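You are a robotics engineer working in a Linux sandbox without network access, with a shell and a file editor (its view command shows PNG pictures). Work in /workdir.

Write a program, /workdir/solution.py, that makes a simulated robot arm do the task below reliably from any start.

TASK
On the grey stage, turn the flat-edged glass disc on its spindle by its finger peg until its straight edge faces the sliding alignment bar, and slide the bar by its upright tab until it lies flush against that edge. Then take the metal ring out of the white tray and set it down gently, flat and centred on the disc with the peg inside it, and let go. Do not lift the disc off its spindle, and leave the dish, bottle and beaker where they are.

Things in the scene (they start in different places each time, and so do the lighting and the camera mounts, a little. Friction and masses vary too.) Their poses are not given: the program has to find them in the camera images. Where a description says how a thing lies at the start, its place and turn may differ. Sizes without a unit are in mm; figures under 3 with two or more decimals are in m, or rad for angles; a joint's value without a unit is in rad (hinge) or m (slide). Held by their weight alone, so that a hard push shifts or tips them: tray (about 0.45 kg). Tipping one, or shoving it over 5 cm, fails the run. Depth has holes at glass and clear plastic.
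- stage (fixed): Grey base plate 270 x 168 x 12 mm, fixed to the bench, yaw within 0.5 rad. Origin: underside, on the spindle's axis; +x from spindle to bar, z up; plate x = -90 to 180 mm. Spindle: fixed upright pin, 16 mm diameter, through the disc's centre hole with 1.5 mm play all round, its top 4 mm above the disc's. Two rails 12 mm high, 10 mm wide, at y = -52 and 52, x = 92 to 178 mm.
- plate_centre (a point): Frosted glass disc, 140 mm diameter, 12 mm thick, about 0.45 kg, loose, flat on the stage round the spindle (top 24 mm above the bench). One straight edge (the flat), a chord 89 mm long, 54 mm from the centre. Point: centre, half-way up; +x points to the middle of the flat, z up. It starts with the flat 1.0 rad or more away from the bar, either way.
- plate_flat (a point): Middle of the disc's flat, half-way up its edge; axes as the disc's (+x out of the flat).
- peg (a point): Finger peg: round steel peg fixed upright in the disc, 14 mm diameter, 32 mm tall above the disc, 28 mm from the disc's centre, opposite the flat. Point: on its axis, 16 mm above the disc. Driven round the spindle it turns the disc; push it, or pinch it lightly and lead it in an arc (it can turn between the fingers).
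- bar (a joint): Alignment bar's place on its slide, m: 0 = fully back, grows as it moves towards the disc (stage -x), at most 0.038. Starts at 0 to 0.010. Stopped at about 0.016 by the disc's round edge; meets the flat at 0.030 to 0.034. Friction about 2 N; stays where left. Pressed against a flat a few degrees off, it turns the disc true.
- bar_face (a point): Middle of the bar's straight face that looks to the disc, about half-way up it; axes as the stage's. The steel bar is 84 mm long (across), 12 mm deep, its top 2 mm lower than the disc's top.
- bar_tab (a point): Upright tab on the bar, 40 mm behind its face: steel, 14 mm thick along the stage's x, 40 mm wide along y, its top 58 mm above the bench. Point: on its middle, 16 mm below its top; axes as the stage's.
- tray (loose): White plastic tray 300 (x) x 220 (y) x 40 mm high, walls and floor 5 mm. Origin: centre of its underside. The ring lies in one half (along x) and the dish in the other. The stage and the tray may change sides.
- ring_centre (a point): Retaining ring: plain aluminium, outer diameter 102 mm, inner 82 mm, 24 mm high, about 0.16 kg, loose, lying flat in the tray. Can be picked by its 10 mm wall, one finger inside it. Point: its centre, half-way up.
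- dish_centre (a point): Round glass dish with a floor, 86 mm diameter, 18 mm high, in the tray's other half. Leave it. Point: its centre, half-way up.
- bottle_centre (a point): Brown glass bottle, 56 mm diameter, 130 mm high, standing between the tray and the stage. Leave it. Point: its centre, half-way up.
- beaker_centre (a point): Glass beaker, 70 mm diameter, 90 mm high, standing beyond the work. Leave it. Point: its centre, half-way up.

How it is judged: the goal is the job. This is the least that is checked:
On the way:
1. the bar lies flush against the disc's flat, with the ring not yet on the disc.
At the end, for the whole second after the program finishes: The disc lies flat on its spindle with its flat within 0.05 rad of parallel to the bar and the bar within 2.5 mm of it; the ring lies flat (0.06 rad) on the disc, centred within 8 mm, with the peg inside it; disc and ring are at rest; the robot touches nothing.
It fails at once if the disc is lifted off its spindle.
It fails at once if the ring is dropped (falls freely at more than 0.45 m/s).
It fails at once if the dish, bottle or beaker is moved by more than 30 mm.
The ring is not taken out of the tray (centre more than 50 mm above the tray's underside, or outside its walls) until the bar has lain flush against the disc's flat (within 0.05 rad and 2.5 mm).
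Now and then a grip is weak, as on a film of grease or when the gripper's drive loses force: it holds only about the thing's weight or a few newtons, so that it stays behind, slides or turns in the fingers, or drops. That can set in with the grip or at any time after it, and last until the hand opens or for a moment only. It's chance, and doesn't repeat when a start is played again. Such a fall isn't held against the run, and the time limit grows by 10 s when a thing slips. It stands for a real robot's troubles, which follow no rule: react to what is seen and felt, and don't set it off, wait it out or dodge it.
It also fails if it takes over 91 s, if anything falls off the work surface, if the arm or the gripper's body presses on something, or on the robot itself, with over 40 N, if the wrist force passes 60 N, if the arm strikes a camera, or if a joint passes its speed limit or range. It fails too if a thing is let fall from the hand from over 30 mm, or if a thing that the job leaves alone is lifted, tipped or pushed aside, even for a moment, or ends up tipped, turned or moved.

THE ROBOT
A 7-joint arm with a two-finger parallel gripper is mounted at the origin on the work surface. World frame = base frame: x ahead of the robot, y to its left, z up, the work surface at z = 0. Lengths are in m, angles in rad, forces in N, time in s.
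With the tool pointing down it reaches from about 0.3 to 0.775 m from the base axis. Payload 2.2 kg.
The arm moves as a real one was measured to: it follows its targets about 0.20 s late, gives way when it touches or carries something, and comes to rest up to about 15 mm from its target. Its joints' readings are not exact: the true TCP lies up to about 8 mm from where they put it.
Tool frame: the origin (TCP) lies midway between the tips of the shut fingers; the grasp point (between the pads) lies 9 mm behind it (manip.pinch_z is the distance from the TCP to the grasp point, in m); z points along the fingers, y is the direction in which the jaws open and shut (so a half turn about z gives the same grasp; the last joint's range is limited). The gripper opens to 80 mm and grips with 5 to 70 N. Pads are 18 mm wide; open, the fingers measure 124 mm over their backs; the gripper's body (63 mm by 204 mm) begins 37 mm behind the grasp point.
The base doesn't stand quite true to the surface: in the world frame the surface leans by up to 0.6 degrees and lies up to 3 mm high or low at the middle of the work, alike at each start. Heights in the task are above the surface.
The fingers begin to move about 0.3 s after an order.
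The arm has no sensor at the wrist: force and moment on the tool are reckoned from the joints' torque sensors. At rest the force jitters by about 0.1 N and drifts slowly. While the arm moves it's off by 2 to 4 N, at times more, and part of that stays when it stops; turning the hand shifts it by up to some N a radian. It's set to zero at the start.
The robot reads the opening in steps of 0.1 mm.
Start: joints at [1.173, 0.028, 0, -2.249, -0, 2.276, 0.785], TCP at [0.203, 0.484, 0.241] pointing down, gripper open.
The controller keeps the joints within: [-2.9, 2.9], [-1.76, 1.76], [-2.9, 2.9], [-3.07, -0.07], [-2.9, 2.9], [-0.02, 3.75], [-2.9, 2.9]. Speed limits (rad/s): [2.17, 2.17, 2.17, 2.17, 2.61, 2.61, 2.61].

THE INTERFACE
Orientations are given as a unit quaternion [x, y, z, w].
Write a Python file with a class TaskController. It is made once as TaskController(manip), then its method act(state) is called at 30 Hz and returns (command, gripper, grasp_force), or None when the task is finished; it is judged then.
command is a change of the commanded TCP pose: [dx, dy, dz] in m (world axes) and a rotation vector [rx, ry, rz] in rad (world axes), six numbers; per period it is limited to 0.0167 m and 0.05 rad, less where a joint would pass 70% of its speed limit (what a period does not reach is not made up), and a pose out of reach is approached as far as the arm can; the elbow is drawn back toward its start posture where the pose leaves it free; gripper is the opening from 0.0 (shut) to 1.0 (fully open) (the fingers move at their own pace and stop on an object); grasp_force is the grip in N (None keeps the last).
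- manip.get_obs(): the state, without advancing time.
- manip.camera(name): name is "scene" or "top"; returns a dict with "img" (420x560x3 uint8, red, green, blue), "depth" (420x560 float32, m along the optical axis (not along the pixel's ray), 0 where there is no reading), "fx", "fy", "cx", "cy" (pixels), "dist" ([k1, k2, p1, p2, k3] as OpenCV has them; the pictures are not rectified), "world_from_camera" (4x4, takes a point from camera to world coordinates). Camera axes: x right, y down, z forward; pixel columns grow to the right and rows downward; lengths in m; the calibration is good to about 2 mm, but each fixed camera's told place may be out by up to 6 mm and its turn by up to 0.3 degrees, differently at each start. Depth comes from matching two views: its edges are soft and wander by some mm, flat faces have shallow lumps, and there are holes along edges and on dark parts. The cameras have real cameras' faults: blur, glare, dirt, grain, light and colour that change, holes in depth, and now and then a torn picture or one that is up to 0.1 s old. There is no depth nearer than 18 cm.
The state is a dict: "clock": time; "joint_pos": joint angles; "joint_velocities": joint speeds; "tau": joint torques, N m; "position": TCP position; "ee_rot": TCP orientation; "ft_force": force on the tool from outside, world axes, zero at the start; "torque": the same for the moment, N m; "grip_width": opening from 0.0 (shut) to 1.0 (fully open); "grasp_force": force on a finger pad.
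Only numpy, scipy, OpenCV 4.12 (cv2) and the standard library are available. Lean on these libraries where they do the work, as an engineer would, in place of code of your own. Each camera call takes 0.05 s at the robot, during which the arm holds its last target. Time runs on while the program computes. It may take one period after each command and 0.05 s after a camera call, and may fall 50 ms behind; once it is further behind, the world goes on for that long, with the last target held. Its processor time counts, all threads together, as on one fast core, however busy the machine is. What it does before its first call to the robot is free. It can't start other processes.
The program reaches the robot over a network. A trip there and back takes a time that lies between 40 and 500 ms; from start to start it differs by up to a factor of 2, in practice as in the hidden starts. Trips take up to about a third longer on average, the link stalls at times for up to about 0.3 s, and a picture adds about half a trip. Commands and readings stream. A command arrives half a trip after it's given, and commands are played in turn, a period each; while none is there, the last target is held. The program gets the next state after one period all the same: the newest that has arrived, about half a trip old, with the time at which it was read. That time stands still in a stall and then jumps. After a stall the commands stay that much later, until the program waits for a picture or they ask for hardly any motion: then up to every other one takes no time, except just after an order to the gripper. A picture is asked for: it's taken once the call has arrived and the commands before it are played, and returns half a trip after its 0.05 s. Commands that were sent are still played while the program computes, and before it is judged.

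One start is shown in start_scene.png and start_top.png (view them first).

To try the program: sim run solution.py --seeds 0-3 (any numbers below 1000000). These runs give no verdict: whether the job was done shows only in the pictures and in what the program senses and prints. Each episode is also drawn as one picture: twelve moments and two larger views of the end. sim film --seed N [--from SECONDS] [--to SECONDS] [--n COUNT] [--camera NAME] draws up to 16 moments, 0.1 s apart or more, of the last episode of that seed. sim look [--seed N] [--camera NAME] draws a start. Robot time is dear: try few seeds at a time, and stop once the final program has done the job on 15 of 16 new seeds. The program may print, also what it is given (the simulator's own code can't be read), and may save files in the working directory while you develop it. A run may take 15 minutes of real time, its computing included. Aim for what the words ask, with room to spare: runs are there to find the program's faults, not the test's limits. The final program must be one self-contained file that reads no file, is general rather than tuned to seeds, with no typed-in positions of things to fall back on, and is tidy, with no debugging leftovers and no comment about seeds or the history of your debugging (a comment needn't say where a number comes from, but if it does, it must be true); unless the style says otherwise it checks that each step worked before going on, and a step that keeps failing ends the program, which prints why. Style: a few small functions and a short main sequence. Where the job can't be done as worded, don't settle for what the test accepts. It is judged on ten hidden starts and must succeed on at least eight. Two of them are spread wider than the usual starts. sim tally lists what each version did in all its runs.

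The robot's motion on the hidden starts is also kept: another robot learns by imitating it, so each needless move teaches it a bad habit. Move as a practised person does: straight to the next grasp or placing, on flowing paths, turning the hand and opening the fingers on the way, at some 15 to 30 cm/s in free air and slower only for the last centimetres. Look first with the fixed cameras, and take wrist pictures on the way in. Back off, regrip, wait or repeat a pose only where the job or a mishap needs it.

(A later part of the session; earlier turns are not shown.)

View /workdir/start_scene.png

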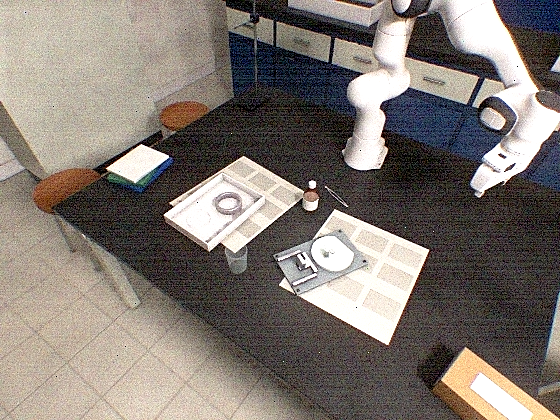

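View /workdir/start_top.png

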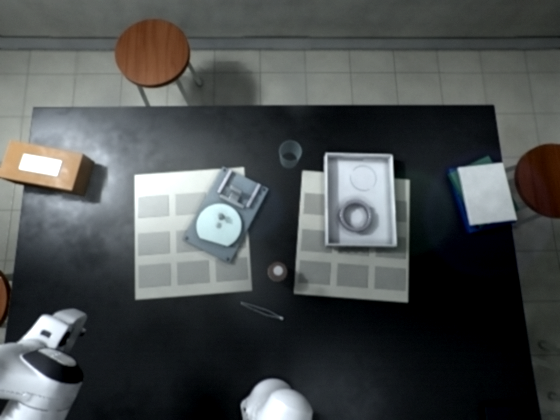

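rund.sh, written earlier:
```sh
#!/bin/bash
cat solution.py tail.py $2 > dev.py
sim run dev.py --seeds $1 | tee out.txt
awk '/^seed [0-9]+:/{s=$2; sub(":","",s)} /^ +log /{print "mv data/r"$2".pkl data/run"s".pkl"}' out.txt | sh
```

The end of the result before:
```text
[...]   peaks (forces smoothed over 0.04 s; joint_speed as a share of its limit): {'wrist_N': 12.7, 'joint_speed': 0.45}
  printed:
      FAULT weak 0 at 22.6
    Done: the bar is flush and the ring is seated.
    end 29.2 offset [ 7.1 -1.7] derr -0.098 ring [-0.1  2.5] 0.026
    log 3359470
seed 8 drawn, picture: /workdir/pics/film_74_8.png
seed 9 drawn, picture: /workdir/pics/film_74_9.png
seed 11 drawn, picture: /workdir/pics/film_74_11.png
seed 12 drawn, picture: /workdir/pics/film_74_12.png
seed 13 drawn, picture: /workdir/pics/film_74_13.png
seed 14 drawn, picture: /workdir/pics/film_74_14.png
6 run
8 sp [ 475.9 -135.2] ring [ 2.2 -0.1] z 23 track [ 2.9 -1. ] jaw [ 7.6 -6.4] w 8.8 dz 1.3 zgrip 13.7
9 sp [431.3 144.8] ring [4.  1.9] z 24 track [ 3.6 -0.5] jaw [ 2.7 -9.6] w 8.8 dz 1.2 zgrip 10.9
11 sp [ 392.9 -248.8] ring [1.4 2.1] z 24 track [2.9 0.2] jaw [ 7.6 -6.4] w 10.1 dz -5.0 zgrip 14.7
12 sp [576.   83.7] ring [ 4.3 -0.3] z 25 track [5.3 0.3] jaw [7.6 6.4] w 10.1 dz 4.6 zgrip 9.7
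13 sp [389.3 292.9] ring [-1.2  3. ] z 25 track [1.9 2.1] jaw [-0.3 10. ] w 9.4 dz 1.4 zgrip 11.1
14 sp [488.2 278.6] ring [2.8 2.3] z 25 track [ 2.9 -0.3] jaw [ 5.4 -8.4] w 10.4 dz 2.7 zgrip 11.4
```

```bash
cd /workdir && cat -n solution.py | sed -n 1,400p
```

```bash
cd /workdir && cat -n solution.py | sed -n 401,800p
```

```bash
cd /workdir && cat tail.py rund.sh arcs.py pl.py an.py; sim tally
```

```text
     1	"""Turn the disc's flat to the bar, slide the bar flush, and seat the ring on the disc.
     2	
     3	The fixed cameras locate everything to some millimetres.  Pinching the peg and the tab
     4	tells how far that is from the arm's own readings, which makes the ring's placing exact.
     5	A hand pose is (x, y, z, yaw of the jaws' axis, tilt about x, tilt about y).
     6	"""
     7	from collections import deque
     8	
     9	import cv2
    10	import numpy as np
    11	from scipy import ndimage
    12	from scipy.spatial.transform import Rotation
    13	
    14	# The parts, in m; heights are above the bench.
    15	PLATE_TOP, DISC_TOP, PEG_TOP, BOTTLE_TOP = 0.012, 0.024, 0.056, 0.130
    16	DISC_R, FLAT_DIST, PLAY, PEG_ORBIT, PEG_WIDTH = 0.070, 0.054, 0.0015, 0.028, 0.014
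    17	TAB_START, TAB_SET = 0.121, 0.040         # the tab's x in the middle of its starting range; its set-back
    18	TAB_THICK, TAB_WIDE = 0.014, 0.040
    19	RING_R, RING_WALL, RING_H = 0.046, 0.010, 0.024   # RING_R runs along the middle of the wall
    20	SCREWS, SCREW_TOP = np.array([[x, y] for x in (-0.080, 0.170) for y in (-0.072, 0.072)]), 0.015
    21	
    22	# The hand and how it moves.
    23	DT, FULL_OPENING, WRIST_RANGE = 1 / 30, 0.080, 2.65
    24	FAST, NEAR, CREEP, TURN_RATE = 0.27, 0.07, 0.025, 1.2
    25	PINCH_HEIGHT, OPENING, MARGIN = 0.044, 0.052, 0.025
    26	SAG = 0.008                               # friction leaves the arm this far short when it comes down
    27	CAP_R, CAP_BACK, CAP_OUT = 0.0325, 0.290, 0.005   # the wrist's black cap: behind the TCP, and outward
    28	UP = np.array([0, 0, 1.0, 0, 0, 0])
    29	FREE, LEVEL, HELD = np.eye(3), np.diag([1.0, 1, 0]), np.zeros((3, 3))   # axes that may be trimmed
    30	COAST = 0.27                              # s for which the arm goes on after it is told to stop
    31	TRIES, ALIGNED, CENTRED = 5, 0.11, 0.006
    32	
    33	# The plan view in which things are searched for.
    34	CELL = 0.003
    35	GRID = np.stack(np.meshgrid(np.arange(0.2, 0.95, CELL), np.arange(-0.55, 0.55, CELL), indexing="ij"), -1)
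    36	
    37	
    38	class Mishap(Exception):
    39	    """A step did not have the effect it should have."""
    40	
    41	
    42	def expect(condition, complaint):
    43	    if not condition:
    44	        raise Mishap(complaint)
    45	
    46	
    47	# ---------------------------------------------------------------- geometry
    48	
    49	def unit(angle):
    50	    return np.stack([np.cos(angle), np.sin(angle)], -1)
    51	
    52	
    53	def wrap(angle, period=2 * np.pi):
    54	    return (angle + period / 2) % period - period / 2
    55	
    56	
    57	def turned(xy, angle):
    58	    c, s = np.cos(angle), np.sin(angle)
    59	    return np.stack([c * xy[..., 0] - s * xy[..., 1], s * xy[..., 0] + c * xy[..., 1]], -1)
    60	
    61	
    62	def at_height(xy, z):
    63	    return np.concatenate([xy, np.broadcast_to(z, xy.shape[:-1])[..., None]], -1)
    64	
    65	
    66	def placed(poses, xy, z):
    67	    """World points of the local points xy, for each (x, y, yaw) in poses."""
    68	    poses = poses.reshape((-1,) + (1,) * (xy.ndim - 1) + (3,))
    69	    return at_height(poses[..., :2] + turned(xy, poses[..., 2]), z)
    70	
    71	
    72	def hand_pose(xy, z, yaw):
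    73	    poses = np.zeros(np.broadcast_shapes(xy.shape[:-1], np.shape(yaw)) + (6,))
    74	    poses[..., :2], poses[..., 2], poses[..., 3] = xy, z, yaw
    75	    return poses
    76	
    77	
    78	def orientation(pose):
    79	    pointing_down = Rotation.from_euler("xz", [np.pi, pose[3] + np.pi / 2])
    80	    return Rotation.from_rotvec([pose[4], pose[5], 0]) * pointing_down
    81	
    82	
    83	def wrist_angle(poses):
    84	    """The last joint's angle at these hand poses, roughly."""
    85	    return np.arctan2(poses[..., 1], poses[..., 0]) - poses[..., 3] - np.pi / 4
    86	
    87	
    88	def elbow_angle(poses):
    89	    """The elbow's bend at these hand poses, roughly; it changes fast near full reach."""
    90	    span = np.hypot(np.hypot(poses[..., 0], poses[..., 1]) - 0.088, poses[..., 2] - 0.115)
    91	    return np.arccos(np.clip((span ** 2 - 0.261) / 0.257, -1, 0.98))
    92	
    93	
    94	def search(score, guess, spans, counts=5, rounds=5):
    95	    """Maximise a vectorised score on a grid round the guess, then on ever finer grids."""
    96	    spans, counts = np.array(spans, float), np.broadcast_to(counts, len(spans))
    97	    for _ in range(rounds):
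    98	        axes = [np.linspace(-s, s, n) for s, n in zip(spans, counts)]
    99	        trials = guess + np.stack(np.meshgrid(*axes), -1).reshape(-1, len(spans))
   100	        scores = score(trials)
   101	        guess = trials[np.argmax(scores)]
   102	        spans, counts = 2 * spans / np.maximum(counts - 1, 1), np.where(counts > 1, 5, 1)
   103	    return guess, scores.max()
   104	
   105	
   106	# ---------------------------------------------------------------- seeing
   107	
   108	class Camera:
   109	    """A fixed camera and its latest view: grey picture, heights above the bench, depth holes."""
   110	
   111	    def __init__(self, manip, name):
   112	        self.manip, self.name, self.rays = manip, name, None
   113	
   114	    def look(self, count=1):
   115	        shots = [self.manip.camera(self.name) for _ in range(count)]
   116	        grey = np.mean([s["img"] for s in shots], (0, 3))
   117	        self.grey = cv2.GaussianBlur(grey.astype(np.float32), (0, 0), 0.6)
   118	        depths = np.array([s["depth"] for s in shots])
   119	        readings = (depths > 0).sum(0)
   120	        depth = depths.sum(0) / np.maximum(readings, 1)
   121	        if self.rays is None:
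   122	            self.calibrate(shots[0], depth)
   123	        self.holes = (readings == 0).astype(np.float32)
   124	        self.height = np.where(readings, self.eye[2] + self.drop * depth, 0).astype(np.float32)
   125	        self.clear = (cv2.dilate(self.height, np.ones((3, 3))) < 0.075).astype(np.float32)   # not behind the arm
   126	
   127	    def calibrate(self, shot, depth):
   128	        """Take the lens model, and scale the depth so that the bench comes out at height zero."""
   129	        pose = np.asarray(shot["world_from_camera"])
   130	        self.axes, self.eye, self.dist = pose[:3, :3], pose[:3, 3].copy(), np.asarray(shot["dist"])
   131	        self.matrix = np.array([[shot["fx"], 0, shot["cx"]], [0, shot["fy"], shot["cy"]], [0, 0, 1]])
   132	        pixels = np.indices(depth.shape)[::-1].reshape(2, -1).T[:, None].astype(np.float32)
   133	        ideal = cv2.undistortPoints(pixels, self.matrix, self.dist).reshape(*depth.shape, 2)
   134	        self.rays = at_height(ideal, 1.0) @ self.axes.T
   135	        cloud = self.eye + self.rays * depth[..., None]
   136	        points = cloud[::4, ::4].reshape(-1, 3)
   137	        points = points[np.all(abs(points - [0.52, 0, 0]) < [0.33, 0.5, 0.05], -1)]
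   138	        terms, plane = at_height(points[:, :2], 1.0), np.array([0, 0, np.median(points[:, 2])])
   139	        for band in (0.010, 0.007, 0.005, 0.004):
   140	            near = abs(terms @ plane - points[:, 2]) < band
   141	            plane = np.linalg.lstsq(terms[near], points[near, 2], rcond=None)[0]
   142	        bench = cloud[..., :2] @ plane[:2] + plane[2]
   143	        self.drop = self.rays[..., 2] * self.eye[2] / (self.eye[2] - bench)
   144	
   145	    def pixels(self, points):
   146	        local = (points - self.eye) @ self.axes
   147	        xy = local[..., :2] / local[..., 2:]
   148	        r2 = (xy ** 2).sum(-1, keepdims=True)
   149	        xy = xy * (1 + r2 * (self.dist[0] + r2 * (self.dist[1] + r2 * self.dist[4])))
   150	        return xy * self.matrix.diagonal()[:2] + self.matrix[:2, 2]
   151	
   152	    def sample(self, image, points):
   153	        uv = self.pixels(points)
   154	        return ndimage.map_coordinates(image, [uv[..., 1], uv[..., 0]], order=1, mode="nearest")
   155	
   156	    def plan(self, image, z):
   157	        """The image as it falls on the plan view's grid at height z."""
   158	        return cv2.remap(image, self.pixels(at_height(GRID, z)).astype(np.float32), None, cv2.INTER_LINEAR)
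   159	
   160	
   161	def patch(radius):
   162	    steps = np.arange(-round(radius / CELL), round(radius / CELL) + 1) * CELL
   163	    return np.stack(np.meshgrid(steps, steps, indexing="ij"), -1)
   164	
   165	
   166	def match(plan, relief):
   167	    """How well a relief fits each place of a height plan, in shape and in size (0 to 1)."""
   168	    relief = cv2.GaussianBlur(relief.astype(np.float32), (0, 0), 1.2)
   169	    plan = np.pad(plan, len(relief) // 2)
   170	    size = cv2.matchTemplate(plan, relief, cv2.TM_CCOEFF) / (relief.var() * relief.size)
   171	    return cv2.matchTemplate(plan, relief, cv2.TM_CCOEFF_NORMED) * np.clip(size / 0.5, 0, 1)
   172	
   173	
   174	def peak(scores):
   175	    return scores.max(), GRID.reshape(-1, 2)[scores.argmax()]
   176	
   177	
   178	def stage_relief(xy):
   179	    x, y = xy[..., 0], abs(xy[..., 1])
   180	    relief = PLATE_TOP * ((abs(x - 0.045) < 0.135) & (y < 0.084))
   181	    relief[np.hypot(x, y) < DISC_R] = DISC_TOP
   182	    relief[(abs(x - 0.135) < 0.043) & (abs(y - 0.052) < 0.005)] = DISC_TOP    # rails
   183	    relief[(abs(x - 0.100) < 0.020) & (y < 0.015)] = DISC_TOP                 # bar's stem
   184	    relief[(abs(x - 0.121) < 0.009) & (y < 0.020)] = 0.045                    # tab
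   185	    return relief
   186	
   187	
   188	def find_stage(camera, yaws):
   189	    """The stage's (x, y, yaw), roughly, from the heights."""
   190	    plan = np.clip(camera.plan(camera.height, 0.018), 0, 0.05)
   191	    xy, middle = patch(0.165), np.array([0.045, 0])
   192	    fits = [(*peak(match(plan, stage_relief(turned(xy, -yaw) + middle))), yaw) for yaw in yaws]
   193	    score, centre, yaw = max(fits, key=lambda fit: fit[0])
   194	    expect(score > 0.5, "the stage is not to be seen")
   195	    return np.r_[centre - turned(middle, yaw), yaw]
   196	
   197	
   198	def screw_contrast(camera, poses):
   199	    """How much darker than their surroundings the stage's corner screws are; they outlast glare."""
   200	    halo = np.vstack([[0, 0], 0.007 * unit(np.arange(6) * np.pi / 3)])
   201	    grey = camera.sample(camera.grey, placed(poses, SCREWS[:, None] + halo, SCREW_TOP))
   202	    return np.tanh((np.sort(grey[..., 1:])[..., 1] - grey[..., 0]) / 70).mean(-1)
   203	
   204	
   205	def edge_steps(camera, poses, edge, outward, z, reach):
   206	    """How much brighter it is just inside each point of an outline than just outside (-1 to 1)."""
   207	    points = placed(poses, edge + reach * np.array([-outward, outward]), z)
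   208	    grey = camera.sample(camera.grey, points)
   209	    return np.tanh((grey[:, 0] - grey[:, 1]) / 80) * camera.sample(camera.clear, points[:, 1])
   210	
   211	
   212	def disc_contrast(camera, poses, reach):
   213	    """Contrast along the disc's rim and along its flat.  The disc is brighter than the stage;
   214	    where its side shows, either edge of that may be the sharp one."""
   215	    half = np.arccos(FLAT_DIST / DISC_R) + 0.08
   216	    rim = unit(np.linspace(half, 2 * np.pi - half, 30))
   217	    flat = np.c_[np.full(20, FLAT_DIST), np.linspace(-0.040, 0.040, 20)]
   218	    edge, outward = np.vstack([DISC_R * rim, flat]), np.vstack([rim, unit(np.zeros(20))])
   219	    upper, lower = (edge_steps(camera, poses, edge, outward, z, reach) for z in (DISC_TOP, PLATE_TOP))
   220	    side_shows = turned(outward, poses[:, 2:]) @ (camera.eye[:2] - poses[0, :2]) > 0.4 * camera.eye[2]
   221	    lower = np.where(side_shows, lower, upper)
   222	    return np.maximum(upper, lower)[:, :30].mean(-1), np.maximum(upper[:, 30:].mean(-1), lower[:, 30:].mean(-1))
   223	
   224	
   225	def find_flat(cameras, spindle, angle, swing):
   226	    """Which way the flat faces, within swing of an angle, and whether it was seen clearly."""
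   227	    def contrast(poses, reach=0.002):
   228	        return np.sum([disc_contrast(camera, poses, reach) for camera in cameras], (0, 1))
   229	
   230	    def outline_and_peg(poses):
   231	        peg = placed(poses, np.array([[-PEG_ORBIT, 0]]), PEG_TOP - 0.008)
   232	        bump = sum(c.sample(c.height * c.clear, peg)[:, 0] for c in cameras)
   233	        return contrast(poses, 0.004) + 15 * bump * (swing > 1)
   234	
   235	    rough, _ = search(outline_and_peg, np.r_[spindle, angle], [0.002, 0.002, swing],
   236	                      [3, 3, 3 + 2 * int(swing / 0.08)], rounds=1)
   237	    pose, _ = search(contrast, rough, [0.0015, 0.0015, 0.08], [5, 5, 7], rounds=4)
   238	    return pose[2], max(disc_contrast(camera, pose[None], 0.003)[1][0] for camera in cameras) > 0.3
   239	
   240	
   241	def find_cap(camera, expected):
   242	    """Where the camera sees the wrist's cap, at the height where the arm expects it, and how clearly."""
   243	    edge = np.multiply.outer(CAP_R + np.array([-0.0025, 0.0025]), unit(np.arange(36) * np.pi / 18))
   244	
   245	    def contrast(poses):
   246	        grey = camera.sample(camera.grey, placed(poses, edge, expected[2]))
   247	        return np.tanh((grey[:, 1] - grey[:, 0]) / 60).mean(-1)
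   248	
   249	    pose, score = search(contrast, np.r_[expected[:2], 0], [0.018, 0.018, 0], [15, 15, 1])
   250	    return pose[:2], score
   251	
   252	
   253	def find_glassware(cameras):
   254	    """Outline points (x, y, top) of bottle and beaker: columns that are glass or solid to both cameras."""
   255	    views = [ndimage.binary_fill_holes((c.plan(c.holes, z) > 0.3) | (c.plan(c.height, z) > z - 0.015))
   256	             for c in cameras for z in (0.045, 0.075)]
   257	    solid = ndimage.binary_opening(ndimage.binary_closing(np.all(views, 0)), iterations=3)
   258	    return at_height(GRID[solid & ~ndimage.binary_erosion(solid)], BOTTLE_TOP)
   259	
   260	
   261	def ring_contrast(camera, poses, base):
   262	    """How sharp the picture is along the ring's edges: both upper ones, and the lower ones where they show."""
   263	    circle = unit(np.arange(48) * np.pi / 24)
   264	    facing = circle @ (camera.eye[:2] - poses[0, :2]) > 0
   265	    inner, outer = RING_R - RING_WALL / 2, RING_R + RING_WALL / 2
   266	    edges = ((circle, inner, base + RING_H), (circle, outer, base + RING_H),
   267	             (circle[~facing], inner, base), (circle[facing], outer, base))
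   268	    steps = np.hstack([edge_steps(camera, poses, radius * arc, arc, z, 0.002) for arc, radius, z in edges])
   269	    return np.sqrt(abs(steps) + 0.05).mean(-1)
   270	
   271	
   272	def find_ring(cameras):
   273	    """The ring's centre and the height of its top, roughly, from the heights."""
   274	    relief = RING_H * (abs(np.linalg.norm(patch(0.057), axis=-1) - RING_R) < RING_WALL / 2)
   275	    fits = []
   276	    for top in (0.028, 0.038, 0.048):
   277	        scores = [match(np.clip(c.plan(c.height, top - 0.004), 0, 0.09), relief) for c in cameras]
   278	        fits.append((*peak(np.mean(scores, 0)), top))
   279	    score, centre, top = max(fits, key=lambda fit: fit[0])
   280	    expect(score > 0.3, "the ring is not to be seen")
   281	    return centre, top
   282	
   283	
   284	def fit_ring(camera, centre, top):
   285	    """The ring's crest in the heights: (x, y, slope along x, slope along y, height)."""
   286	    circle = unit(np.arange(36) * np.pi / 18)
   287	
   288	    def heights(poses):
   289	        bands = np.multiply.outer(RING_R + np.array([-0.012, 0, 0.012]), circle)
   290	        return camera.sample(camera.height, placed(poses, bands, top - 0.006))
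   291	
   292	    def relief(poses):
   293	        inside, crest, outside = np.moveaxis(heights(poses), 1, 0)
   294	        return np.clip(crest - (inside + outside) / 2, -0.005, 0.02).mean(-1)
   295	
   296	    pose, _ = search(relief, np.r_[centre, 0], [0.008, 0.008, 0], [5, 5, 1])
   297	    crest = np.linalg.lstsq(at_height(RING_R * circle, 1.0), heights(pose)[0, 1], rcond=None)[0]
   298	    return np.r_[pose[:2], crest]
   299	
   300	
   301	class Bench:
   302	    """What is known of the work.  Places are as the cameras see them; adding `offset` gives
   303	    what the arm reads there."""
   304	
   305	    def __init__(self, manip):
   306	        self.cameras = self.top, self.scene = Camera(manip, "top"), Camera(manip, "scene")
   307	        self.offset, self.doubt = np.zeros(2), np.eye(2) * 0.008 ** 2
   308	        self.yaw, self.tab, self.peg_misses = None, TAB_START, 0
   309	        self.bar_flush = self.flush_seen = self.bar_jolted = False
   310	
   311	    def survey(self):
   312	        """Find everything; the arm has to be out of the way."""
   313	        for camera in self.cameras:
   314	            camera.look(2)
   315	        if self.yaw is None:
   316	            self.locate_stage()
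   317	        self.measure_ring(self.cameras, *find_ring(self.cameras))
   318	        self.bar_jolted |= np.linalg.norm(self.ring[:2] - self.seat) < 0.2 and not self.ring_seated(0.015) and self.bar_flush
   319	        if not self.bar_flush:
   320	            self.flat, _ = find_flat(self.cameras, self.spindle, self.yaw, np.pi)
   321	
   322	    def locate_stage(self):
   323	        """Find the stage and the tall glassware, and make the two cameras agree on the spindle."""
   324	        rough = [find_stage(self.top, np.linspace(-1, 1, 17))]
   325	        rough.append(find_stage(self.scene, [rough[0][2]]))
   326	        poses = np.array([search(lambda p: screw_contrast(camera, p), guess, [0.015, 0.015, 0.14], [13, 13, 17])[0]
   327	                          for camera, guess in zip(self.cameras, rough)])
   328	        expect(np.all(np.ptp(poses, axis=0) < [0.03, 0.03, 0.04]), "the cameras disagree about the stage")
   329	        self.spindle, self.yaw = np.average(poses[:, :2], 0, [0.6, 0.4]), poses[:, 2].mean()
   330	        self.seat = self.spindle - PLAY * unit(self.yaw)      # the disc's centre once the bar has pressed it
   331	        for camera, pose in zip(self.cameras, poses):
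   332	            camera.eye[:2] += self.spindle - pose[:2]
   333	        self.glassware = find_glassware(self.cameras)
   334	
   335	    def measure_ring(self, cameras, centre, top):
   336	        """The centre of the ring's underside and its slope, from a rough place of its top."""
   337	        fit = np.average([fit_ring(c, centre, top) for c in cameras], 0, [c.axes[2, 2] ** 2 for c in cameras])
   338	        self.ring = np.r_[fit[:2], fit[4] - 0.017]           # blurred depth shows the crest lower than it is
   339	        self.ring_slope = fit[2:4] * (np.linalg.norm(fit[2:4]) > 0.15)
   340	        if self.ring_seated(0.015):
   341	            def sharpness(poses):                            # glare can wipe out the edges: stay near the depth's fit
   342	                strain = np.sum((poses[:, :2] - fit[:2]) ** 2, -1) / 0.027 ** 2
   343	                return np.mean([ring_contrast(c, poses, DISC_TOP) for c in cameras], 0) - strain
   344	            self.ring[:2] = search(sharpness, np.r_[fit[:2], 0], [0.005, 0.005, 0], [7, 7, 1])[0][:2]
   345	
   346	    def check_flush(self):
   347	        """Does the flat look parallel to the pressed bar?  The bar's shine can mislead either camera."""
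   348	        views = ([self.top], [self.scene], self.cameras)
   349	        sightings = [find_flat(cameras, self.seat, self.yaw, 0.3) for cameras in views]
   350	        self.bar_flush = min((abs(flat - self.yaw) for flat, seen in sightings if seen), default=0) < 0.04
   351	        self.flush_seen = self.bar_flush
   352	
   353	    def clutter(self):
   354	        """Points (x, y, top) of what stands close round the ring."""
   355	        tops = cv2.medianBlur(self.top.plan(self.top.height, self.ring[2] + RING_H), 3) + 0.010
   356	        tops[self.top.plan(self.top.holes, 0.018) > 0.6] = 0.028      # the dish's glass rim
   357	        away = np.linalg.norm(GRID - self.ring[:2], axis=-1)
   358	        close = (abs(away - RING_R) > 0.015) & (away < 0.16) & (tops > self.ring[2] + 0.020)
   359	        return at_height(GRID[close], tops[close])[::2]
   360	
   361	    def disc_error(self):
   362	        return wrap(self.yaw - self.flat)
   363	
   364	    def ring_seated(self, within):
   365	        return (np.linalg.norm(self.ring[:2] - self.seat) < within
   366	                and abs(self.ring[2] - DISC_TOP) < 0.008 and not self.ring_slope.any())
   367	
   368	    def learn_offset(self, direction, difference, noise):
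   369	        """Weigh in a difference between the arm's reading and the cameras', along one direction."""
   370	        gain = self.doubt @ direction / (direction @ self.doubt @ direction + noise ** 2)
   371	        self.offset = self.offset + gain * (direction @ (difference - self.offset))
   372	        self.doubt = self.doubt - np.outer(gain, direction @ self.doubt)
   373	
   374	
   375	# ---------------------------------------------------------------- moving
   376	
   377	def clearance(poses, obstacles, ring_side=0):
   378	    """Least distance from body, fingers and carried ring to the obstacles (x, y, top)."""
   379	    boxes = [(0, 0.102, 0.032, 0.046), (0, OPENING / 2 + 0.018, 0.011, 0)]   # centre, half sizes, underside
   380	    if ring_side:
   381	        boxes.append((ring_side * RING_R, 0.052, 0.052, -0.010))
   382	    poses = poses[..., None, :]
   383	    local = turned(obstacles[:, :2] - poses[..., :2], -poses[..., 3])
   384	    gaps = [np.maximum(np.maximum(abs(local[..., 0] - centre) - length, abs(local[..., 1]) - width),
   385	                       poses[..., 2] + underside - obstacles[:, 2]) for centre, length, width, underside in boxes]
   386	    return np.min(gaps, axis=(0, -1), initial=1.0)
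   387	
   388	
   389	def awkwardness(poses, obstacles):
   390	    """Cost of hand poses that crowd an obstacle, the wrist's limit or the arm's reach."""
   391	    crowding = np.maximum(1 - clearance(poses, obstacles) / MARGIN, 0)
   392	    stretch = np.maximum(np.hypot(poses[..., 0], poses[..., 1]) - 0.68, 0)
   393	    return 10 * crowding ** 2 + 20 * stretch + 100 * (abs(wrist_angle(poses)) > WRIST_RANGE)
   394	
   395	
   396	def glide(waypoints, speeds, blend=0.5):
   397	    """One pose per period through the waypoints, with corners, start and stop rounded off."""
   398	    legs = [np.linspace(a, b, 9)[1:] for a, b in zip(waypoints, waypoints[1:])]
   399	    poses = np.vstack([waypoints[0], *legs])
   400	    steps = np.diff(poses, axis=0)
```

```text
   401	    times = np.max([np.linalg.norm(steps[:, :3], axis=1) / np.repeat(np.broadcast_to(speeds, len(legs)), 8),
   402	                    np.linalg.norm(steps[:, 3:], axis=1) / TURN_RATE,
   403	                    abs(np.diff(wrist_angle(poses))) / 1.5, abs(np.diff(elbow_angle(poses))) / 1.1], 0)
   404	    times = np.r_[0, np.cumsum(times + 1e-6)]
   405	    ticks = np.arange(-blend, times[-1] + blend + DT, DT)
   406	    window = np.hanning(round(blend / DT) + 2)[1:-1]
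   407	    return np.stack([np.convolve(np.interp(ticks, times, column), window / window.sum(), "valid")
   408	                     for column in poses.T], -1)
   409	
   410	
   411	def hop(start, ends, speeds, obstacles, ring_side=0):
   412	    """The lowest clear arch from start to the first of ends, and on through the others."""
   413	    paths, gaps = [], []
   414	    for height in (0.095, 0.120, 0.145, 0.170, 0.200):
   415	        rise = start + UP * max(height - start[2], 0)
   416	        over = ends[0] + UP * max(height - ends[0][2], 0)
   417	        paths.append(glide([start, rise, over, *ends], [0.18, FAST, 0.15, *speeds]))
   418	        gaps.append(min(clearance(paths[-1][::3], obstacles, ring_side).min(), MARGIN))
   419	        if gaps[-1] == MARGIN:
   420	            break
   421	    return paths[np.argmax(np.array(gaps) > max(gaps) - 0.002)]
   422	
   423	
   424	class Arm:
   425	    """Turns hand poses into commands, and trims away what the arm's friction leaves over."""
   426	
   427	    def __init__(self, manip):
   428	        self.manip, self.past = manip, deque(maxlen=20)
   429	        self.sense(manip.get_obs())
   430	        self.sent = self.position.copy(), Rotation.from_quat(self.state["ee_rot"])
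   431	        jaws = self.sent[1].apply([0, 1, 0])
   432	        self.goal = hand_pose(self.position[:2], self.position[2], np.arctan2(jaws[1], jaws[0]))
   433	        self.trim, self.sag, self.opening, self.grip_force = np.zeros(3), 0.0, FULL_OPENING, 10.0
   434	        self.trail = deque([np.r_[self.position, self.trim]] * 24, maxlen=24)
   435	
   436	    position = property(lambda self: np.asarray(self.state["position"]))
   437	    force = property(lambda self: np.asarray(self.state["ft_force"]))
   438	    width = property(lambda self: self.state["grip_width"] * FULL_OPENING)
   439	
   440	    def sense(self, state):
   441	        self.state = state
   442	        self.past.append(np.r_[state["clock"], state["position"]])
   443	
   444	    def velocity(self, seconds=0.12):
   445	        earlier = [p for p in self.past if p[0] <= self.past[-1][0] - seconds]
   446	        change = self.past[-1] - (earlier or self.past)[-1]
   447	        return change[1:] / max(change[0], DT)
   448	
   449	    def still(self, speed=0.004):
   450	        return np.linalg.norm(self.velocity(0.2)) < speed
   451	
   452	    def command(self, goal, axes):
   453	        """The command for one period.  The arm runs late, so it is compared with the nearest
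   454	        of its earlier goals, and trim that can't have acted yet is allowed for."""
   455	        goals, trims = np.hsplit(np.array(self.trail), 2)
   456	        errors = goals[:-7] - self.position
   457	        error = errors[np.argmin(np.linalg.norm(errors, axis=1))]
   458	        if np.linalg.norm(goal[:2] - goals[-12, :2]) > 0.030:
   459	            self.trim = 0.93 * self.trim
   460	        else:
   461	            self.trim = np.clip(self.trim + 4 * DT * axes @ (error - self.trim + trims[-12]), -0.025, 0.025)
   462	        self.sag = np.clip(self.sag + 0.4 * (self.goal[2] - goal[2]), 0, SAG)
   463	        self.goal = goal
   464	        self.trail.append(np.r_[goal[:3], self.trim])
   465	        move = goal[:3] + self.trim + self.sag * np.r_[goal[:2], 0] / np.hypot(*goal[:2]) - self.sent[0]
   466	        move *= 0.015 / max(np.linalg.norm(move), 0.015)
   467	        turn = (orientation(goal) * self.sent[1].inv()).as_rotvec()
   468	        self.sent = self.sent[0] + move, orientation(goal)
   469	        return np.r_[move, turn], self.opening / FULL_OPENING, self.grip_force
   470	
   471	    def follow(self, path, axes=FREE, until=lambda: False):
   472	        """Play a path; returns whether `until` cut it short."""
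   473	        for pose in path:
   474	            if until():
   475	                return True
   476	            yield self.command(pose, axes)
   477	        return False
   478	
   479	    def hold(self, seconds, axes=HELD, until=lambda: False):
   480	        return (yield from self.follow([self.goal] * round(seconds / DT), axes, until))
   481	
   482	    def settle(self, axes, tolerance, seconds=1.5):
   483	        def arrived():
   484	            return self.still(0.008) and np.linalg.norm(axes @ (self.goal[:3] - self.position)) < tolerance
   485	        yield from self.hold(seconds, axes, arrived)
   486	
   487	    def ease(self, direction):
   488	        """Stop pressing along a direction, but stay in touch."""
   489	        self.goal = self.goal + np.r_[direction * (direction @ (self.position - self.goal[:3])), 0, 0, 0]
   490	        self.trim = self.trim + direction * (0.002 - direction @ self.trim)
   491	        self.trail.extend([np.r_[self.goal[:3], self.trim]] * len(self.trail))
   492	
   493	    def relax(self):
   494	        """Stop pressing in any direction."""
   495	        self.goal, self.trim, self.sag = np.r_[self.position, self.goal[3:]], np.zeros(3), 0.0
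   496	        self.trail.extend([np.r_[self.position, self.trim]] * len(self.trail))
   497	
   498	    def touching(self):
   499	        """Whether an open finger bears on something."""
   500	        return self.state["grasp_force"] > 1.5
   501	
   502	    def shut(self, force):
   503	        self.opening, self.grip_force = 0.0, force
   504	        yield from self.hold(2 * DT)
   505	
   506	    def confirm_grip(self, width, name):
   507	        """Wait for the shutting fingers, and check that they stop on something of this width."""
   508	        yield from self.hold(2.0, until=lambda: self.width < width + 0.003)
   509	        yield from self.hold(0.15)
   510	        expect(abs(self.width - width) < 0.004, f"the fingers missed the {name}")
   511	
   512	    def release(self):
   513	        start = self.width
   514	        self.opening = min(start + 0.034, FULL_OPENING)
   515	        yield from self.hold(1.5, until=lambda: self.width > start + 0.004)
   516	
   517	
   518	# ---------------------------------------------------------------- the steps
   519	
   520	def reach_down(arm, bench, pose, name):
   521	    """Bring the open fingers down round the peg or the tab."""
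   522	    path = hop(arm.goal, [pose + 0.030 * UP, pose], [NEAR], bench.glassware)
   523	    blocked = yield from arm.follow(path, until=lambda: arm.touching() and arm.goal[2] < 0.06)
   524	    expect(not blocked, f"a finger came down on the {name}")
   525	
   526	
   527	def snap(arm, *cameras):
   528	    """Take pictures, and the arm's state that goes with them."""
   529	    for camera in cameras:
   530	        camera.look()
   531	    arm.sense(arm.manip.get_obs())
   532	
   533	
   534	def sight_wrist(arm, bench):
   535	    """Compare where the arm reads its wrist with where the top camera sees it."""
   536	    snap(arm, bench.top)
   537	    expected = arm.position - Rotation.from_quat(arm.state["ee_rot"]).apply([0, 0, CAP_BACK])
   538	    expected[:2] += CAP_OUT * expected[:2] / np.hypot(*expected[:2])
   539	    seen, score = find_cap(bench.top, expected)
   540	    if score > 0.55:
   541	        for direction in np.eye(2):
   542	            bench.learn_offset(direction, expected[:2] - seen, 0.002)
   543	
   544	
   545	def peg_arc(bench, turn, yaw_from, yaw_to):
   546	    """Hand poses that lead the peg through a turn, while the jaws go from one yaw to another."""
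   547	    share = np.linspace(0, 1, 16)
   548	    xy = bench.spindle + bench.offset - PEG_ORBIT * unit(bench.flat + turn * share)
   549	    return hand_pose(xy, PINCH_HEIGHT, np.multiply.outer(yaw_from, 1 - share) + np.multiply.outer(yaw_to, share))
   550	
   551	
   552	def plan_turn(arm, bench):
   553	    """The arc on which the hand best turns with the disc, jaws along the peg's way (or across
   554	    it, if that missed the peg), clear of the glassware and within the wrist's range."""
   555	    best = bench.flat + np.pi / 2 * (1 + bench.peg_misses)
   556	    skew, slip = (a.ravel() for a in np.meshgrid(np.arange(-30, 31) * np.pi / 15, np.linspace(-0.6, 0.6, 5)))
   557	    start = arm.goal[3] + wrap(best - arm.goal[3], np.pi) + skew
   558	    short = bench.disc_error()
   559	    options = []
   560	    for turn in (short, short - np.sign(short) * 2 * np.pi):
   561	        arcs = peg_arc(bench, turn, start, start + turn + slip)
   562	        cost = (awkwardness(arcs[:, ::3], bench.glassware).max(1) + abs(turn) + 3 * slip ** 2
   563	                + wrap(skew, np.pi) ** 2 + wrap(skew + slip, np.pi) ** 2 + 0.1 * abs(skew))
   564	        options.append((cost.min(), arcs[cost.argmin()]))
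   565	    arc = min(options, key=lambda option: option[0])[1]
   566	    expect(clearance(arc, bench.glassware).min() > 0.004, "there is no room for the hand to turn the disc")
   567	    return arc
   568	
   569	
   570	def lead_peg(arm, bench, arc):
   571	    """Lead the peg along the arc.  Friction holds the arm back, so its goal runs ahead along the
   572	    tangent, and on past the end until the arm itself is there."""
   573	    ahead = np.gradient(arc * [1, 1, 0, 0, 0, 0], axis=0, edge_order=2)
   574	    ahead /= np.linalg.norm(ahead, axis=1, keepdims=True)
   575	    heading = ahead[-1, :3]
   576	    path = glide([arm.goal, *(arc + 0.007 * ahead), arc[-1] + 0.045 * ahead[-1]], [0.05] * len(arc) + [CREEP], 0.3)
   577	    spoke = lambda: bench.spindle + bench.offset - arm.position[:2]
   578	    lost = lambda: arm.width < PEG_WIDTH - 0.002
   579	    there = lambda: (abs(arm.goal[3] - arc[-1, 3]) < 0.3
   580	                     and (arc[-1, :3] - arm.position - COAST * arm.velocity()) @ heading < 0)
   581	    yield from arm.follow(path, 0.5 * LEVEL, lambda: lost() or there())
   582	    arm.ease(heading)
   583	    yield from arm.hold(0.3)
   584	    yield from arm.hold(1.0, until=arm.still)
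   585	    bench.flat = np.arctan2(*spoke()[::-1])
   586	    if lost():                               # step off the peg sideways, or a finger may drag it up
   587	        arm.relax()
   588	        away = np.sign(PEG_ORBIT - np.linalg.norm(spoke())) * unit(bench.flat)
   589	        yield from arm.follow(glide([arm.goal, arm.goal + np.r_[0.020 * away, 0, 0, 0, 0]], NEAR, 0.2), HELD)
   590	        raise Mishap("the peg slipped out of the fingers")
   591	    snap(arm, bench.scene)
   592	    flat, seen = find_flat([bench.scene], bench.spindle, bench.flat, 0.3)
   593	    if seen:
   594	        bench.flat = flat
   595	        bench.learn_offset(unit(arm.goal[3]), arm.position[:2] - bench.spindle + PEG_ORBIT * unit(flat), 0.002)
   596	
   597	
   598	def turn_disc(arm, bench):
   599	    arc = plan_turn(arm, bench)
   600	    arm.opening, planned = OPENING, bench.offset
   601	    yield from reach_down(arm, bench, arc[0], "peg")
   602	    yield from arm.settle(LEVEL, 0.004, 0.8)
   603	    sight_wrist(arm, bench)
   604	    arc[:, :2] += bench.offset - planned
   605	    if np.linalg.norm(arc[0, :2] - arm.position[:2]) > 0.004:
   606	        yield from arm.follow(glide([arm.goal, arc[0]], NEAR, 0.2), LEVEL)
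   607	        yield from arm.settle(LEVEL, 0.003, 0.8)
   608	    bench.peg_misses += 1
   609	    yield from arm.shut(14)
   610	    yield from arm.confirm_grip(PEG_WIDTH, "peg")
   611	    for _ in range(3):
   612	        yield from lead_peg(arm, bench, arc)
   613	        error = bench.disc_error()
   614	        if abs(error) < ALIGNED:
   615	            bench.peg_misses -= 1
   616	            return (yield from arm.release())
   617	        arc = peg_arc(bench, error, arm.goal[3], arm.goal[3] + np.clip(error, -0.2, 0.2))
   618	    raise Mishap("the disc does not follow the peg")
   619	
   620	
   621	def grip_tab(arm, bench):
   622	    """Pinch the tab by its faces or, where there is no room for that, by its edges."""
   623	    yaws, edgewise = bench.yaw + np.arange(-4, 5) * np.pi / 2, np.arange(-4, 5) % 2
   624	    poses = hand_pose(bench.spindle + bench.offset + bench.tab * unit(bench.yaw), PINCH_HEIGHT, yaws)
   625	    cost = awkwardness(poses, bench.glassware) + np.where(edgewise, 1, 10 * bench.ring_seated(0.03))
   626	    choice = np.argmin(cost + 0.1 * abs(yaws - arm.goal[3]))
   627	    width, arm.opening = (TAB_WIDE, FULL_OPENING) if edgewise[choice] else (TAB_THICK, 0.064)
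   628	    yield from reach_down(arm, bench, poses[choice], "tab")
   629	    yield from arm.shut(25)
   630	    yield from arm.confirm_grip(width, "tab")
   631	
   632	
   633	def slide_bar(arm, bench):
   634	    """Slide the bar until the hand has stopped and the force has built up, where the flat should be."""
   635	    yield from grip_tab(arm, bench)
   636	    outward, width = unit(bench.yaw), arm.width
   637	    home = bench.seat + (FLAT_DIST + TAB_SET) * outward
   638	    inward, resting = -np.r_[outward, 0], arm.force
   639	    near, beyond = (hand_pose(home + bench.offset + d * outward, arm.goal[2], arm.goal[3]) for d in (-0.004, -0.055))
   640	    to_go = lambda: (arm.position[:2] - home - bench.offset) @ outward
   641	    stopped = lambda: to_go() < 0.008 and arm.still() and (resting - arm.force) @ inward > 10
   642	    pressed = yield from arm.follow(glide([arm.goal, near, beyond], [NEAR, CREEP], 0.3), HELD, stopped)
   643	    arm.ease(inward)
   644	    bench.tab = FLAT_DIST + TAB_SET + to_go()
   645	    expect(pressed and abs(arm.width - width) < 0.004, "the bar did not go home")
   646	    bench.learn_offset(unit(arm.goal[3]), arm.position[:2] - home, 0.001)
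   647	    bench.bar_flush, bench.bar_jolted = True, False
   648	    yield from arm.release()
   649	
   650	
   651	def plan_carry(arm, bench):
   652	    """Where to take the ring and where to set it down, and the side of the hand it is on."""
   653	    bearings = np.arange(-24, 24) * np.pi / 12
   654	    slope, clutter = bench.ring_slope, bench.clutter()
   655	    rim = RING_R * unit(bearings)
   656	    seats = bench.yaw + np.add.outer([-2 * np.pi, 0, 2 * np.pi], [-1.6, -1.3, -1.0, -0.7, 0.7, 1.0, 1.3, 1.6]).ravel()
   657	    options = []
   658	    for side, flip in ((-1, 0), (1, np.pi)):
   659	        picks = hand_pose(bench.ring[:2] + bench.offset + rim, bench.ring[2] + rim @ slope, bearings + flip)
   660	        picks[:, 4:] = slope[1], -slope[0]
   661	        puts = hand_pose(bench.seat + bench.offset + RING_R * unit(seats), DISC_TOP, seats + flip)
   662	        pick_cost = (awkwardness(picks, bench.glassware) + 0.3 * awkwardness(picks, clutter)
   663	                     + 0.3 * abs(picks[:, 3] - arm.goal[3]) + 1000 * np.maximum(-rim @ slope, 0))
   664	        cost = (pick_cost[:, None] + awkwardness(puts, bench.glassware)
   665	                + 0.3 * abs(picks[:, None, 3] - puts[:, 3]))
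   666	        i, j = np.unravel_index(cost.argmin(), cost.shape)
   667	        options.append((cost[i, j], picks[i], puts[j], side))
   668	    return min(options, key=lambda option: option[0])[1:]
   669	
   670	
   671	def pick_ring(arm, bench, pose):
   672	    """Straddle the ring's wall, feel for what it lies on, and grip it with the fingertips just off that."""
   673	    down = orientation(pose).apply([0, 0, 1])
   674	    ends = [pose + depth * np.r_[down, 0, 0, 0] for depth in (-0.055, -0.015, 0 if pose[4:].any() else 0.025)]
   675	    arm.opening = OPENING
   676	    path = hop(arm.goal, ends, [NEAR, CREEP], bench.glassware)
   677	    if (yield from arm.follow(path, until=lambda: arm.touching() and np.linalg.norm(arm.goal[:3] - pose[:3]) < 0.05)):
   678	        arm.ease(down)
   679	        expect(arm.position[2] < pose[2] + 0.017, "a finger came down on the ring")
   680	    yield from arm.shut(45)
   681	    yield from arm.follow(glide([arm.goal, arm.goal - 0.009 * np.r_[down, 0, 0, 0]], NEAR, 0.1), HELD)
   682	    if not bench.flush_seen:
   683	        snap(arm, *bench.cameras)
   684	        bench.check_flush()
   685	        expect(bench.bar_flush, "the flat is not parallel to the bar")
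   686	    yield from arm.confirm_grip(RING_WALL, "ring")
   687	
   688	
   689	def place_ring(arm, bench, pose, side):
   690	    """Carry the ring over the peg, lower it until the disc bears it, and let go."""
   691	    lost = lambda: arm.width < RING_WALL / 2
   692	    height = lambda: arm.position[2] - pose[2]
   693	    pose[:2] *= 1 - 0.002 / np.hypot(*pose[:2])   # the arm creeps outward as it comes to bear
   694	    for lean in (0.004, 0.011):                  # towards the peg, to keep the ring's wall off it
   695	        above = pose + np.r_[-lean * unit(bench.yaw), PEG_TOP - DISC_TOP, 0, 0, 0]
   696	        ends = [above + 0.030 * UP, above, pose + 0.008 * UP, pose - 0.030 * UP]
   697	        path = hop(arm.goal, ends, [NEAR, 0.040, 0.020], bench.glassware, side)
   698	        travel, descent = np.split(path, [np.flatnonzero(path[:, 2] > above[2])[-1]])
   699	        yield from arm.follow(travel, until=lost)
   700	        resting = arm.force[2]
   701	        borne = lambda: arm.velocity()[2] > -0.008 and arm.force[2] - resting > (10 if height() > 0.009 else 2.5)
   702	        yield from arm.follow(descent, LEVEL, lambda: lost() or borne())
   703	        expect(not lost(), "the ring slipped out of the fingers")
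   704	        arm.ease(-UP[:3])
   705	        if height() < 0.024:                     # any higher, it has met the top of the peg
   706	            break
   707	    yield from arm.release()
   708	
   709	
   710	def withdraw(arm):
   711	    yield from arm.follow(glide([arm.goal, arm.goal + 0.025 * UP, arm.goal + 0.16 * UP], [0.10, FAST]))
   712	
   713	
   714	def move_ring(arm, bench):
   715	    pick, put, side = plan_carry(arm, bench)
   716	    yield from pick_ring(arm, bench, pick)
   717	    yield from place_ring(arm, bench, put + (arm.position[2] - pick[2]) * UP, side)
   718	    yield from withdraw(arm)
   719	    yield from arm.hold(0.2)
   720	    snap(arm, bench.scene)
   721	    bench.measure_ring([bench.scene], bench.seat, DISC_TOP + RING_H)
   722	    expect(bench.ring_seated(CENTRED), "the ring is not flat and centred on the disc")
   723	
   724	
   725	def stand_aside(arm, bench):
   726	    """Let go of anything still held, and clear the cameras' view of the work."""
   727	    if arm.goal[2] < 0.07:
   728	        arm.relax()
   729	    if arm.opening == 0 and arm.width > 0.003:
   730	        yield from arm.release()
   731	    bearing = np.copysign(1.1, arm.goal[1])
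   732	    aside = hand_pose(0.5 * unit(bearing), 0.22, bearing - np.pi / 4 - np.clip(wrist_angle(arm.goal), -1.5, 1.5))
   733	    clear = arm.goal + UP * max(0.17 - arm.goal[2], 0)
   734	    yield from arm.follow(glide([arm.goal, clear, aside], [0.15, FAST]), HELD)
   735	
   736	
   737	def job(arm, bench):
   738	    for _ in range(TRIES):
   739	        try:
   740	            bench.survey()
   741	            if not bench.bar_flush and abs(bench.disc_error()) > ALIGNED:
   742	                yield from turn_disc(arm, bench)
   743	            if not bench.bar_flush:
   744	                yield from slide_bar(arm, bench)
   745	            if not bench.ring_seated(CENTRED):
   746	                yield from move_ring(arm, bench)
   747	            if bench.bar_jolted:
   748	                yield from slide_bar(arm, bench)
   749	                yield from withdraw(arm)
   750	            print("Done: the bar is flush and the ring is seated.")
   751	            return
   752	        except Mishap as mishap:
   753	            print(f"At {arm.state['clock']:.1f} s: {mishap}.")
   754	            yield from stand_aside(arm, bench)
   755	    print(f"Giving up after {TRIES} tries.")
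   756	
   757	
   758	class TaskController:
   759	    def __init__(self, manip):
   760	        self.arm = Arm(manip)
   761	        self.commands = job(self.arm, Bench(manip))
   762	
   763	    def act(self, state):
   764	        self.arm.sense(state)
   765	        return next(self.commands, None)
```

```text

# ======== dev logging
import pickle as _pk
_Base = TaskController
class _M:
    def __init__(s,m,o): s.m=m; s.o=o
    def get_obs(s): return s.m.get_obs()
    def camera(s,n):
        c=s.m.camera(n); s.o.pics.append((s.o.tag(),n,s.m.get_obs(),c)); return c
class TaskController(_Base):
    def __init__(s,m):
        s.log=[]; s.pics=[]; s.m=_M(m,s); s.arm=Arm(m); s.bench=Bench(s.m); s.commands=s.wrap(); s.last=''
    def tag(s):
        g=getattr(s,'job',None); n=[]
        while g is not None and hasattr(g,'gi_code'): n.append(g.gi_code.co_name); g=g.gi_yieldfrom
        return '/'.join(x for x in n[1:] if x not in('follow',))
    def wrap(s):
        s.job=job(s.arm,s.bench); yield from s.job
        if hasattr(s.bench,'ring'): print('end',round(s.arm.state['clock'],1),'offset',np.round(s.bench.offset*1e3,1),'derr',round(s.bench.disc_error(),3),'ring',np.round(turned(s.bench.ring[:2]-s.bench.seat,-s.bench.yaw)*1e3,1),np.round(s.bench.ring[2],3))
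        for n in('scene','top'): s.m.camera(n)
        yield from stand_aside(s.arm,s.bench); yield from s.arm.hold(.3)
        for n in('scene','top')*2: s.m.camera(n)
    def act(s,st):
        r=_Base.act(s,st); t=s.tag()
        if EXTRA and t!=s.last and t in EXTRA:
            for n in('top','scene'): s.m.camera(n)
        s.last=t
        s.log.append(dict(st,cmd=s.arm.goal[:3].copy(),yaw=s.arm.goal[3],tag=t,trim=s.arm.trim.copy()))
        if r is None or (st["clock"]>88 and not hasattr(s,"dumped")):
            s.dumped=1
            h=int(abs(s.pics[0][3]['world_from_camera'][0,3])*1e7); print('log',h)
            _pk.dump((s.log,s.pics,{k:v for k,v in vars(s.bench).items() if k not in('cameras','top','scene')}),open(f'data/r{h}.pkl','wb'))
        return r
EXTRA=()
_lo=Bench.learn_offset
def _l(s,d,diff,n): _lo(s,d,diff,n); print('  learn',np.round(d,2),round(d@diff*1e3,1),'->',np.round(s.offset*1e3,1),'derr',round(s.disc_error(),3))
Bench.learn_offset=_l

#!/bin/bash
cat solution.py tail.py $2 > dev.py
sim run dev.py --seeds $1 | tee out.txt
awk '/^seed [0-9]+:/{s=$2; sub(":","",s)} /^ +log /{print "mv data/r"$2".pkl data/run"s".pkl"}' out.txt | sh
from an import *
for seed in sys.argv[1:]:
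    log,pics,B=pickle.load(open(f'data/run{seed}.pkl','rb'))
    L=[l for l in log if 'lead_peg' in l['tag']]; c=B['spindle']+B['offset']
    print(seed,'r',np.array([np.linalg.norm(l['position'][:2]-c) for l in L[::8]])*1e3)
    print('   ang',np.array([wrap(np.arctan2(*(c-l['position'][:2])[::-1])-B['yaw']) for l in L[-50::3]])*28, ''.join('h' if 'hold' in l['tag'] else '.' for l in L[-50::3]))
import pickle,sys,numpy as np
from scipy.spatial.transform import Rotation as R
np.set_printoptions(precision=1,suppress=True,linewidth=200,floatmode='fixed')
log,pics,b=pickle.load(open(f'data/run{sys.argv[1]}.pkl','rb')); step=int(sys.argv[2]); t0,t1=map(float,sys.argv[3:5])
f=lambda a:' '.join(f'{x:5.1f}' for x in a)
for i,l in list(enumerate(log))[::step]:
    if not t0<=l['clock']<=t1: continue
    print(f"{l['clock']:.2f}",l['tag'][-18:].ljust(18),f(l['position']*1e3),'e',f((l['position']-l['cmd'])*1e3),'t',f(l['trim']*1e3),'F',f(l['ft_force']),f"w{l['grip_width']*80:.1f} {l['grasp_force']:.1f}")
from solution import *
import pickle,sys
np.set_printoptions(precision=1,suppress=True,linewidth=170)
class M:
    def __init__(s,l): s.l=l
    def camera(s,n):
        i=[k for k,p in enumerate(s.l) if p[1]==n][0]; return s.l.pop(i)[3]
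def load(seed):
    log,pics,B=pickle.load(open(f'data/run{seed}.pkl','rb'))
    b=Bench(M(list(pics))); b.survey(); return log,pics,B,b
def see(c,ps): c.manip=M(list(ps)); c.look(len([p for p in ps if p[1]==c.name]))
if __name__=='__main__':
  rows=[]
  for seed in sys.argv[1:]:
    log,pics,B,b=load(seed); S=lambda v:turned(v,-b.yaw)*1e3
    for c in b.cameras: see(c,pics[-4:])
    b.bar_flush=True; b.measure_ring(b.cameras,*find_ring(b.cameras))
    L=[l for l in log if l['tag']=='move_ring/place_ring/release/hold']
    P=[l for l in log if l['tag']=='move_ring/place_ring']
    print(seed,'sp',b.spindle*1e3,'ring',S(b.ring[:2]-b.seat),'z %.0f'%(b.ring[2]*1e3),end=' ')
    if L: L=L[-1]; print('track',S(L['position'][:2]-L['cmd'][:2]),'jaw',S(unit(L['yaw']))/100,'w %.1f'%(P[0]['grip_width']*80),'dz %.1f'%((L['position'][2]-P[0]['position'][2])*1e3-19),'zgrip %.1f'%(P[0]['position'][2]*1e3))
    r=[]
    for c in b.cameras:
        xy=b.seat+turned(-np.stack(np.meshgrid(np.arange(-200,200)*.0005,np.arange(-160,160)*.0005,indexing='ij'),-1)+[.02,0],b.yaw)
        img=np.mean([p[3]['img'] for p in pics[-4:] if p[1]==c.name],0).astype(np.uint8)
        o=cv2.remap(img,c.pixels(at_height(xy,.048)).astype(np.float32),None,cv2.INTER_CUBIC)
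        for R in(82,102):
            for a in unit(np.arange(24)*np.pi/12): cv2.circle(o,tuple(np.round([160,240]+R*a).astype(int)),1,(255,0,0),-1)
        cv2.putText(o,seed,(5,20),0,.7,(255,0,0),2); r.append(o)
    rows.append(np.hstack(r))
  rows+=[rows[0]*0]*(-len(rows)%3)
  cv2.imwrite('a.png',np.vstack([np.hstack(rows[k:k+3]) for k in range(0,len(rows),3)])[...,::-1])
version 1, cap.py: 8 runs, on seeds 0-7; peak wrist force 0 N, highest fall 0 mm, largest shift of a thing to be left alone 0 mm
version 2, exp1.py: 1 runs, on seeds 6; peak wrist force 11 N, highest fall 0 mm, largest shift of a thing to be left alone 0 mm
version 3, dev.py: 3 runs, on seeds 0-2; peak wrist force 27 N, highest fall 0 mm, largest shift of a thing to be left alone 2 mm
version 4, dev.py: 4 runs, on seeds 0,2-4; peak wrist force 17 N, highest fall 0 mm, largest shift of a thing to be left alone 1 mm
version 5, dev.py: 2 runs, on seeds 0,3; peak wrist force 13 N, highest fall 0 mm, largest shift of a thing to be left alone 1 mm
version 6, dev.py: 6 runs, on seeds 3,5-9; peak wrist force 14 N, highest fall 0 mm, largest shift of a thing to be left alone 2 mm
version 7, cap.py: 32 runs, on seeds 9-40; peak wrist force 0 N, highest fall 0 mm, largest shift of a thing to be left alone 0 mm
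version 8, dev.py: 6 runs, on seeds 5,8-9,11,17,27; peak wrist force 13 N, highest fall 0 mm, largest shift of a thing to be left alone 2 mm
version 9, dev.py: 6 runs, on seeds 5,9,11-14; peak wrist force 14 N, highest fall 0 mm, largest shift of a thing to be left alone 1 mm
version 10, dev.py: 6 runs, on seeds 8-9,11-14; peak wrist force 17 N, highest fall 98 mm, largest shift of a thing to be left alone 1 mm
The program as it stands hasn't run.
```

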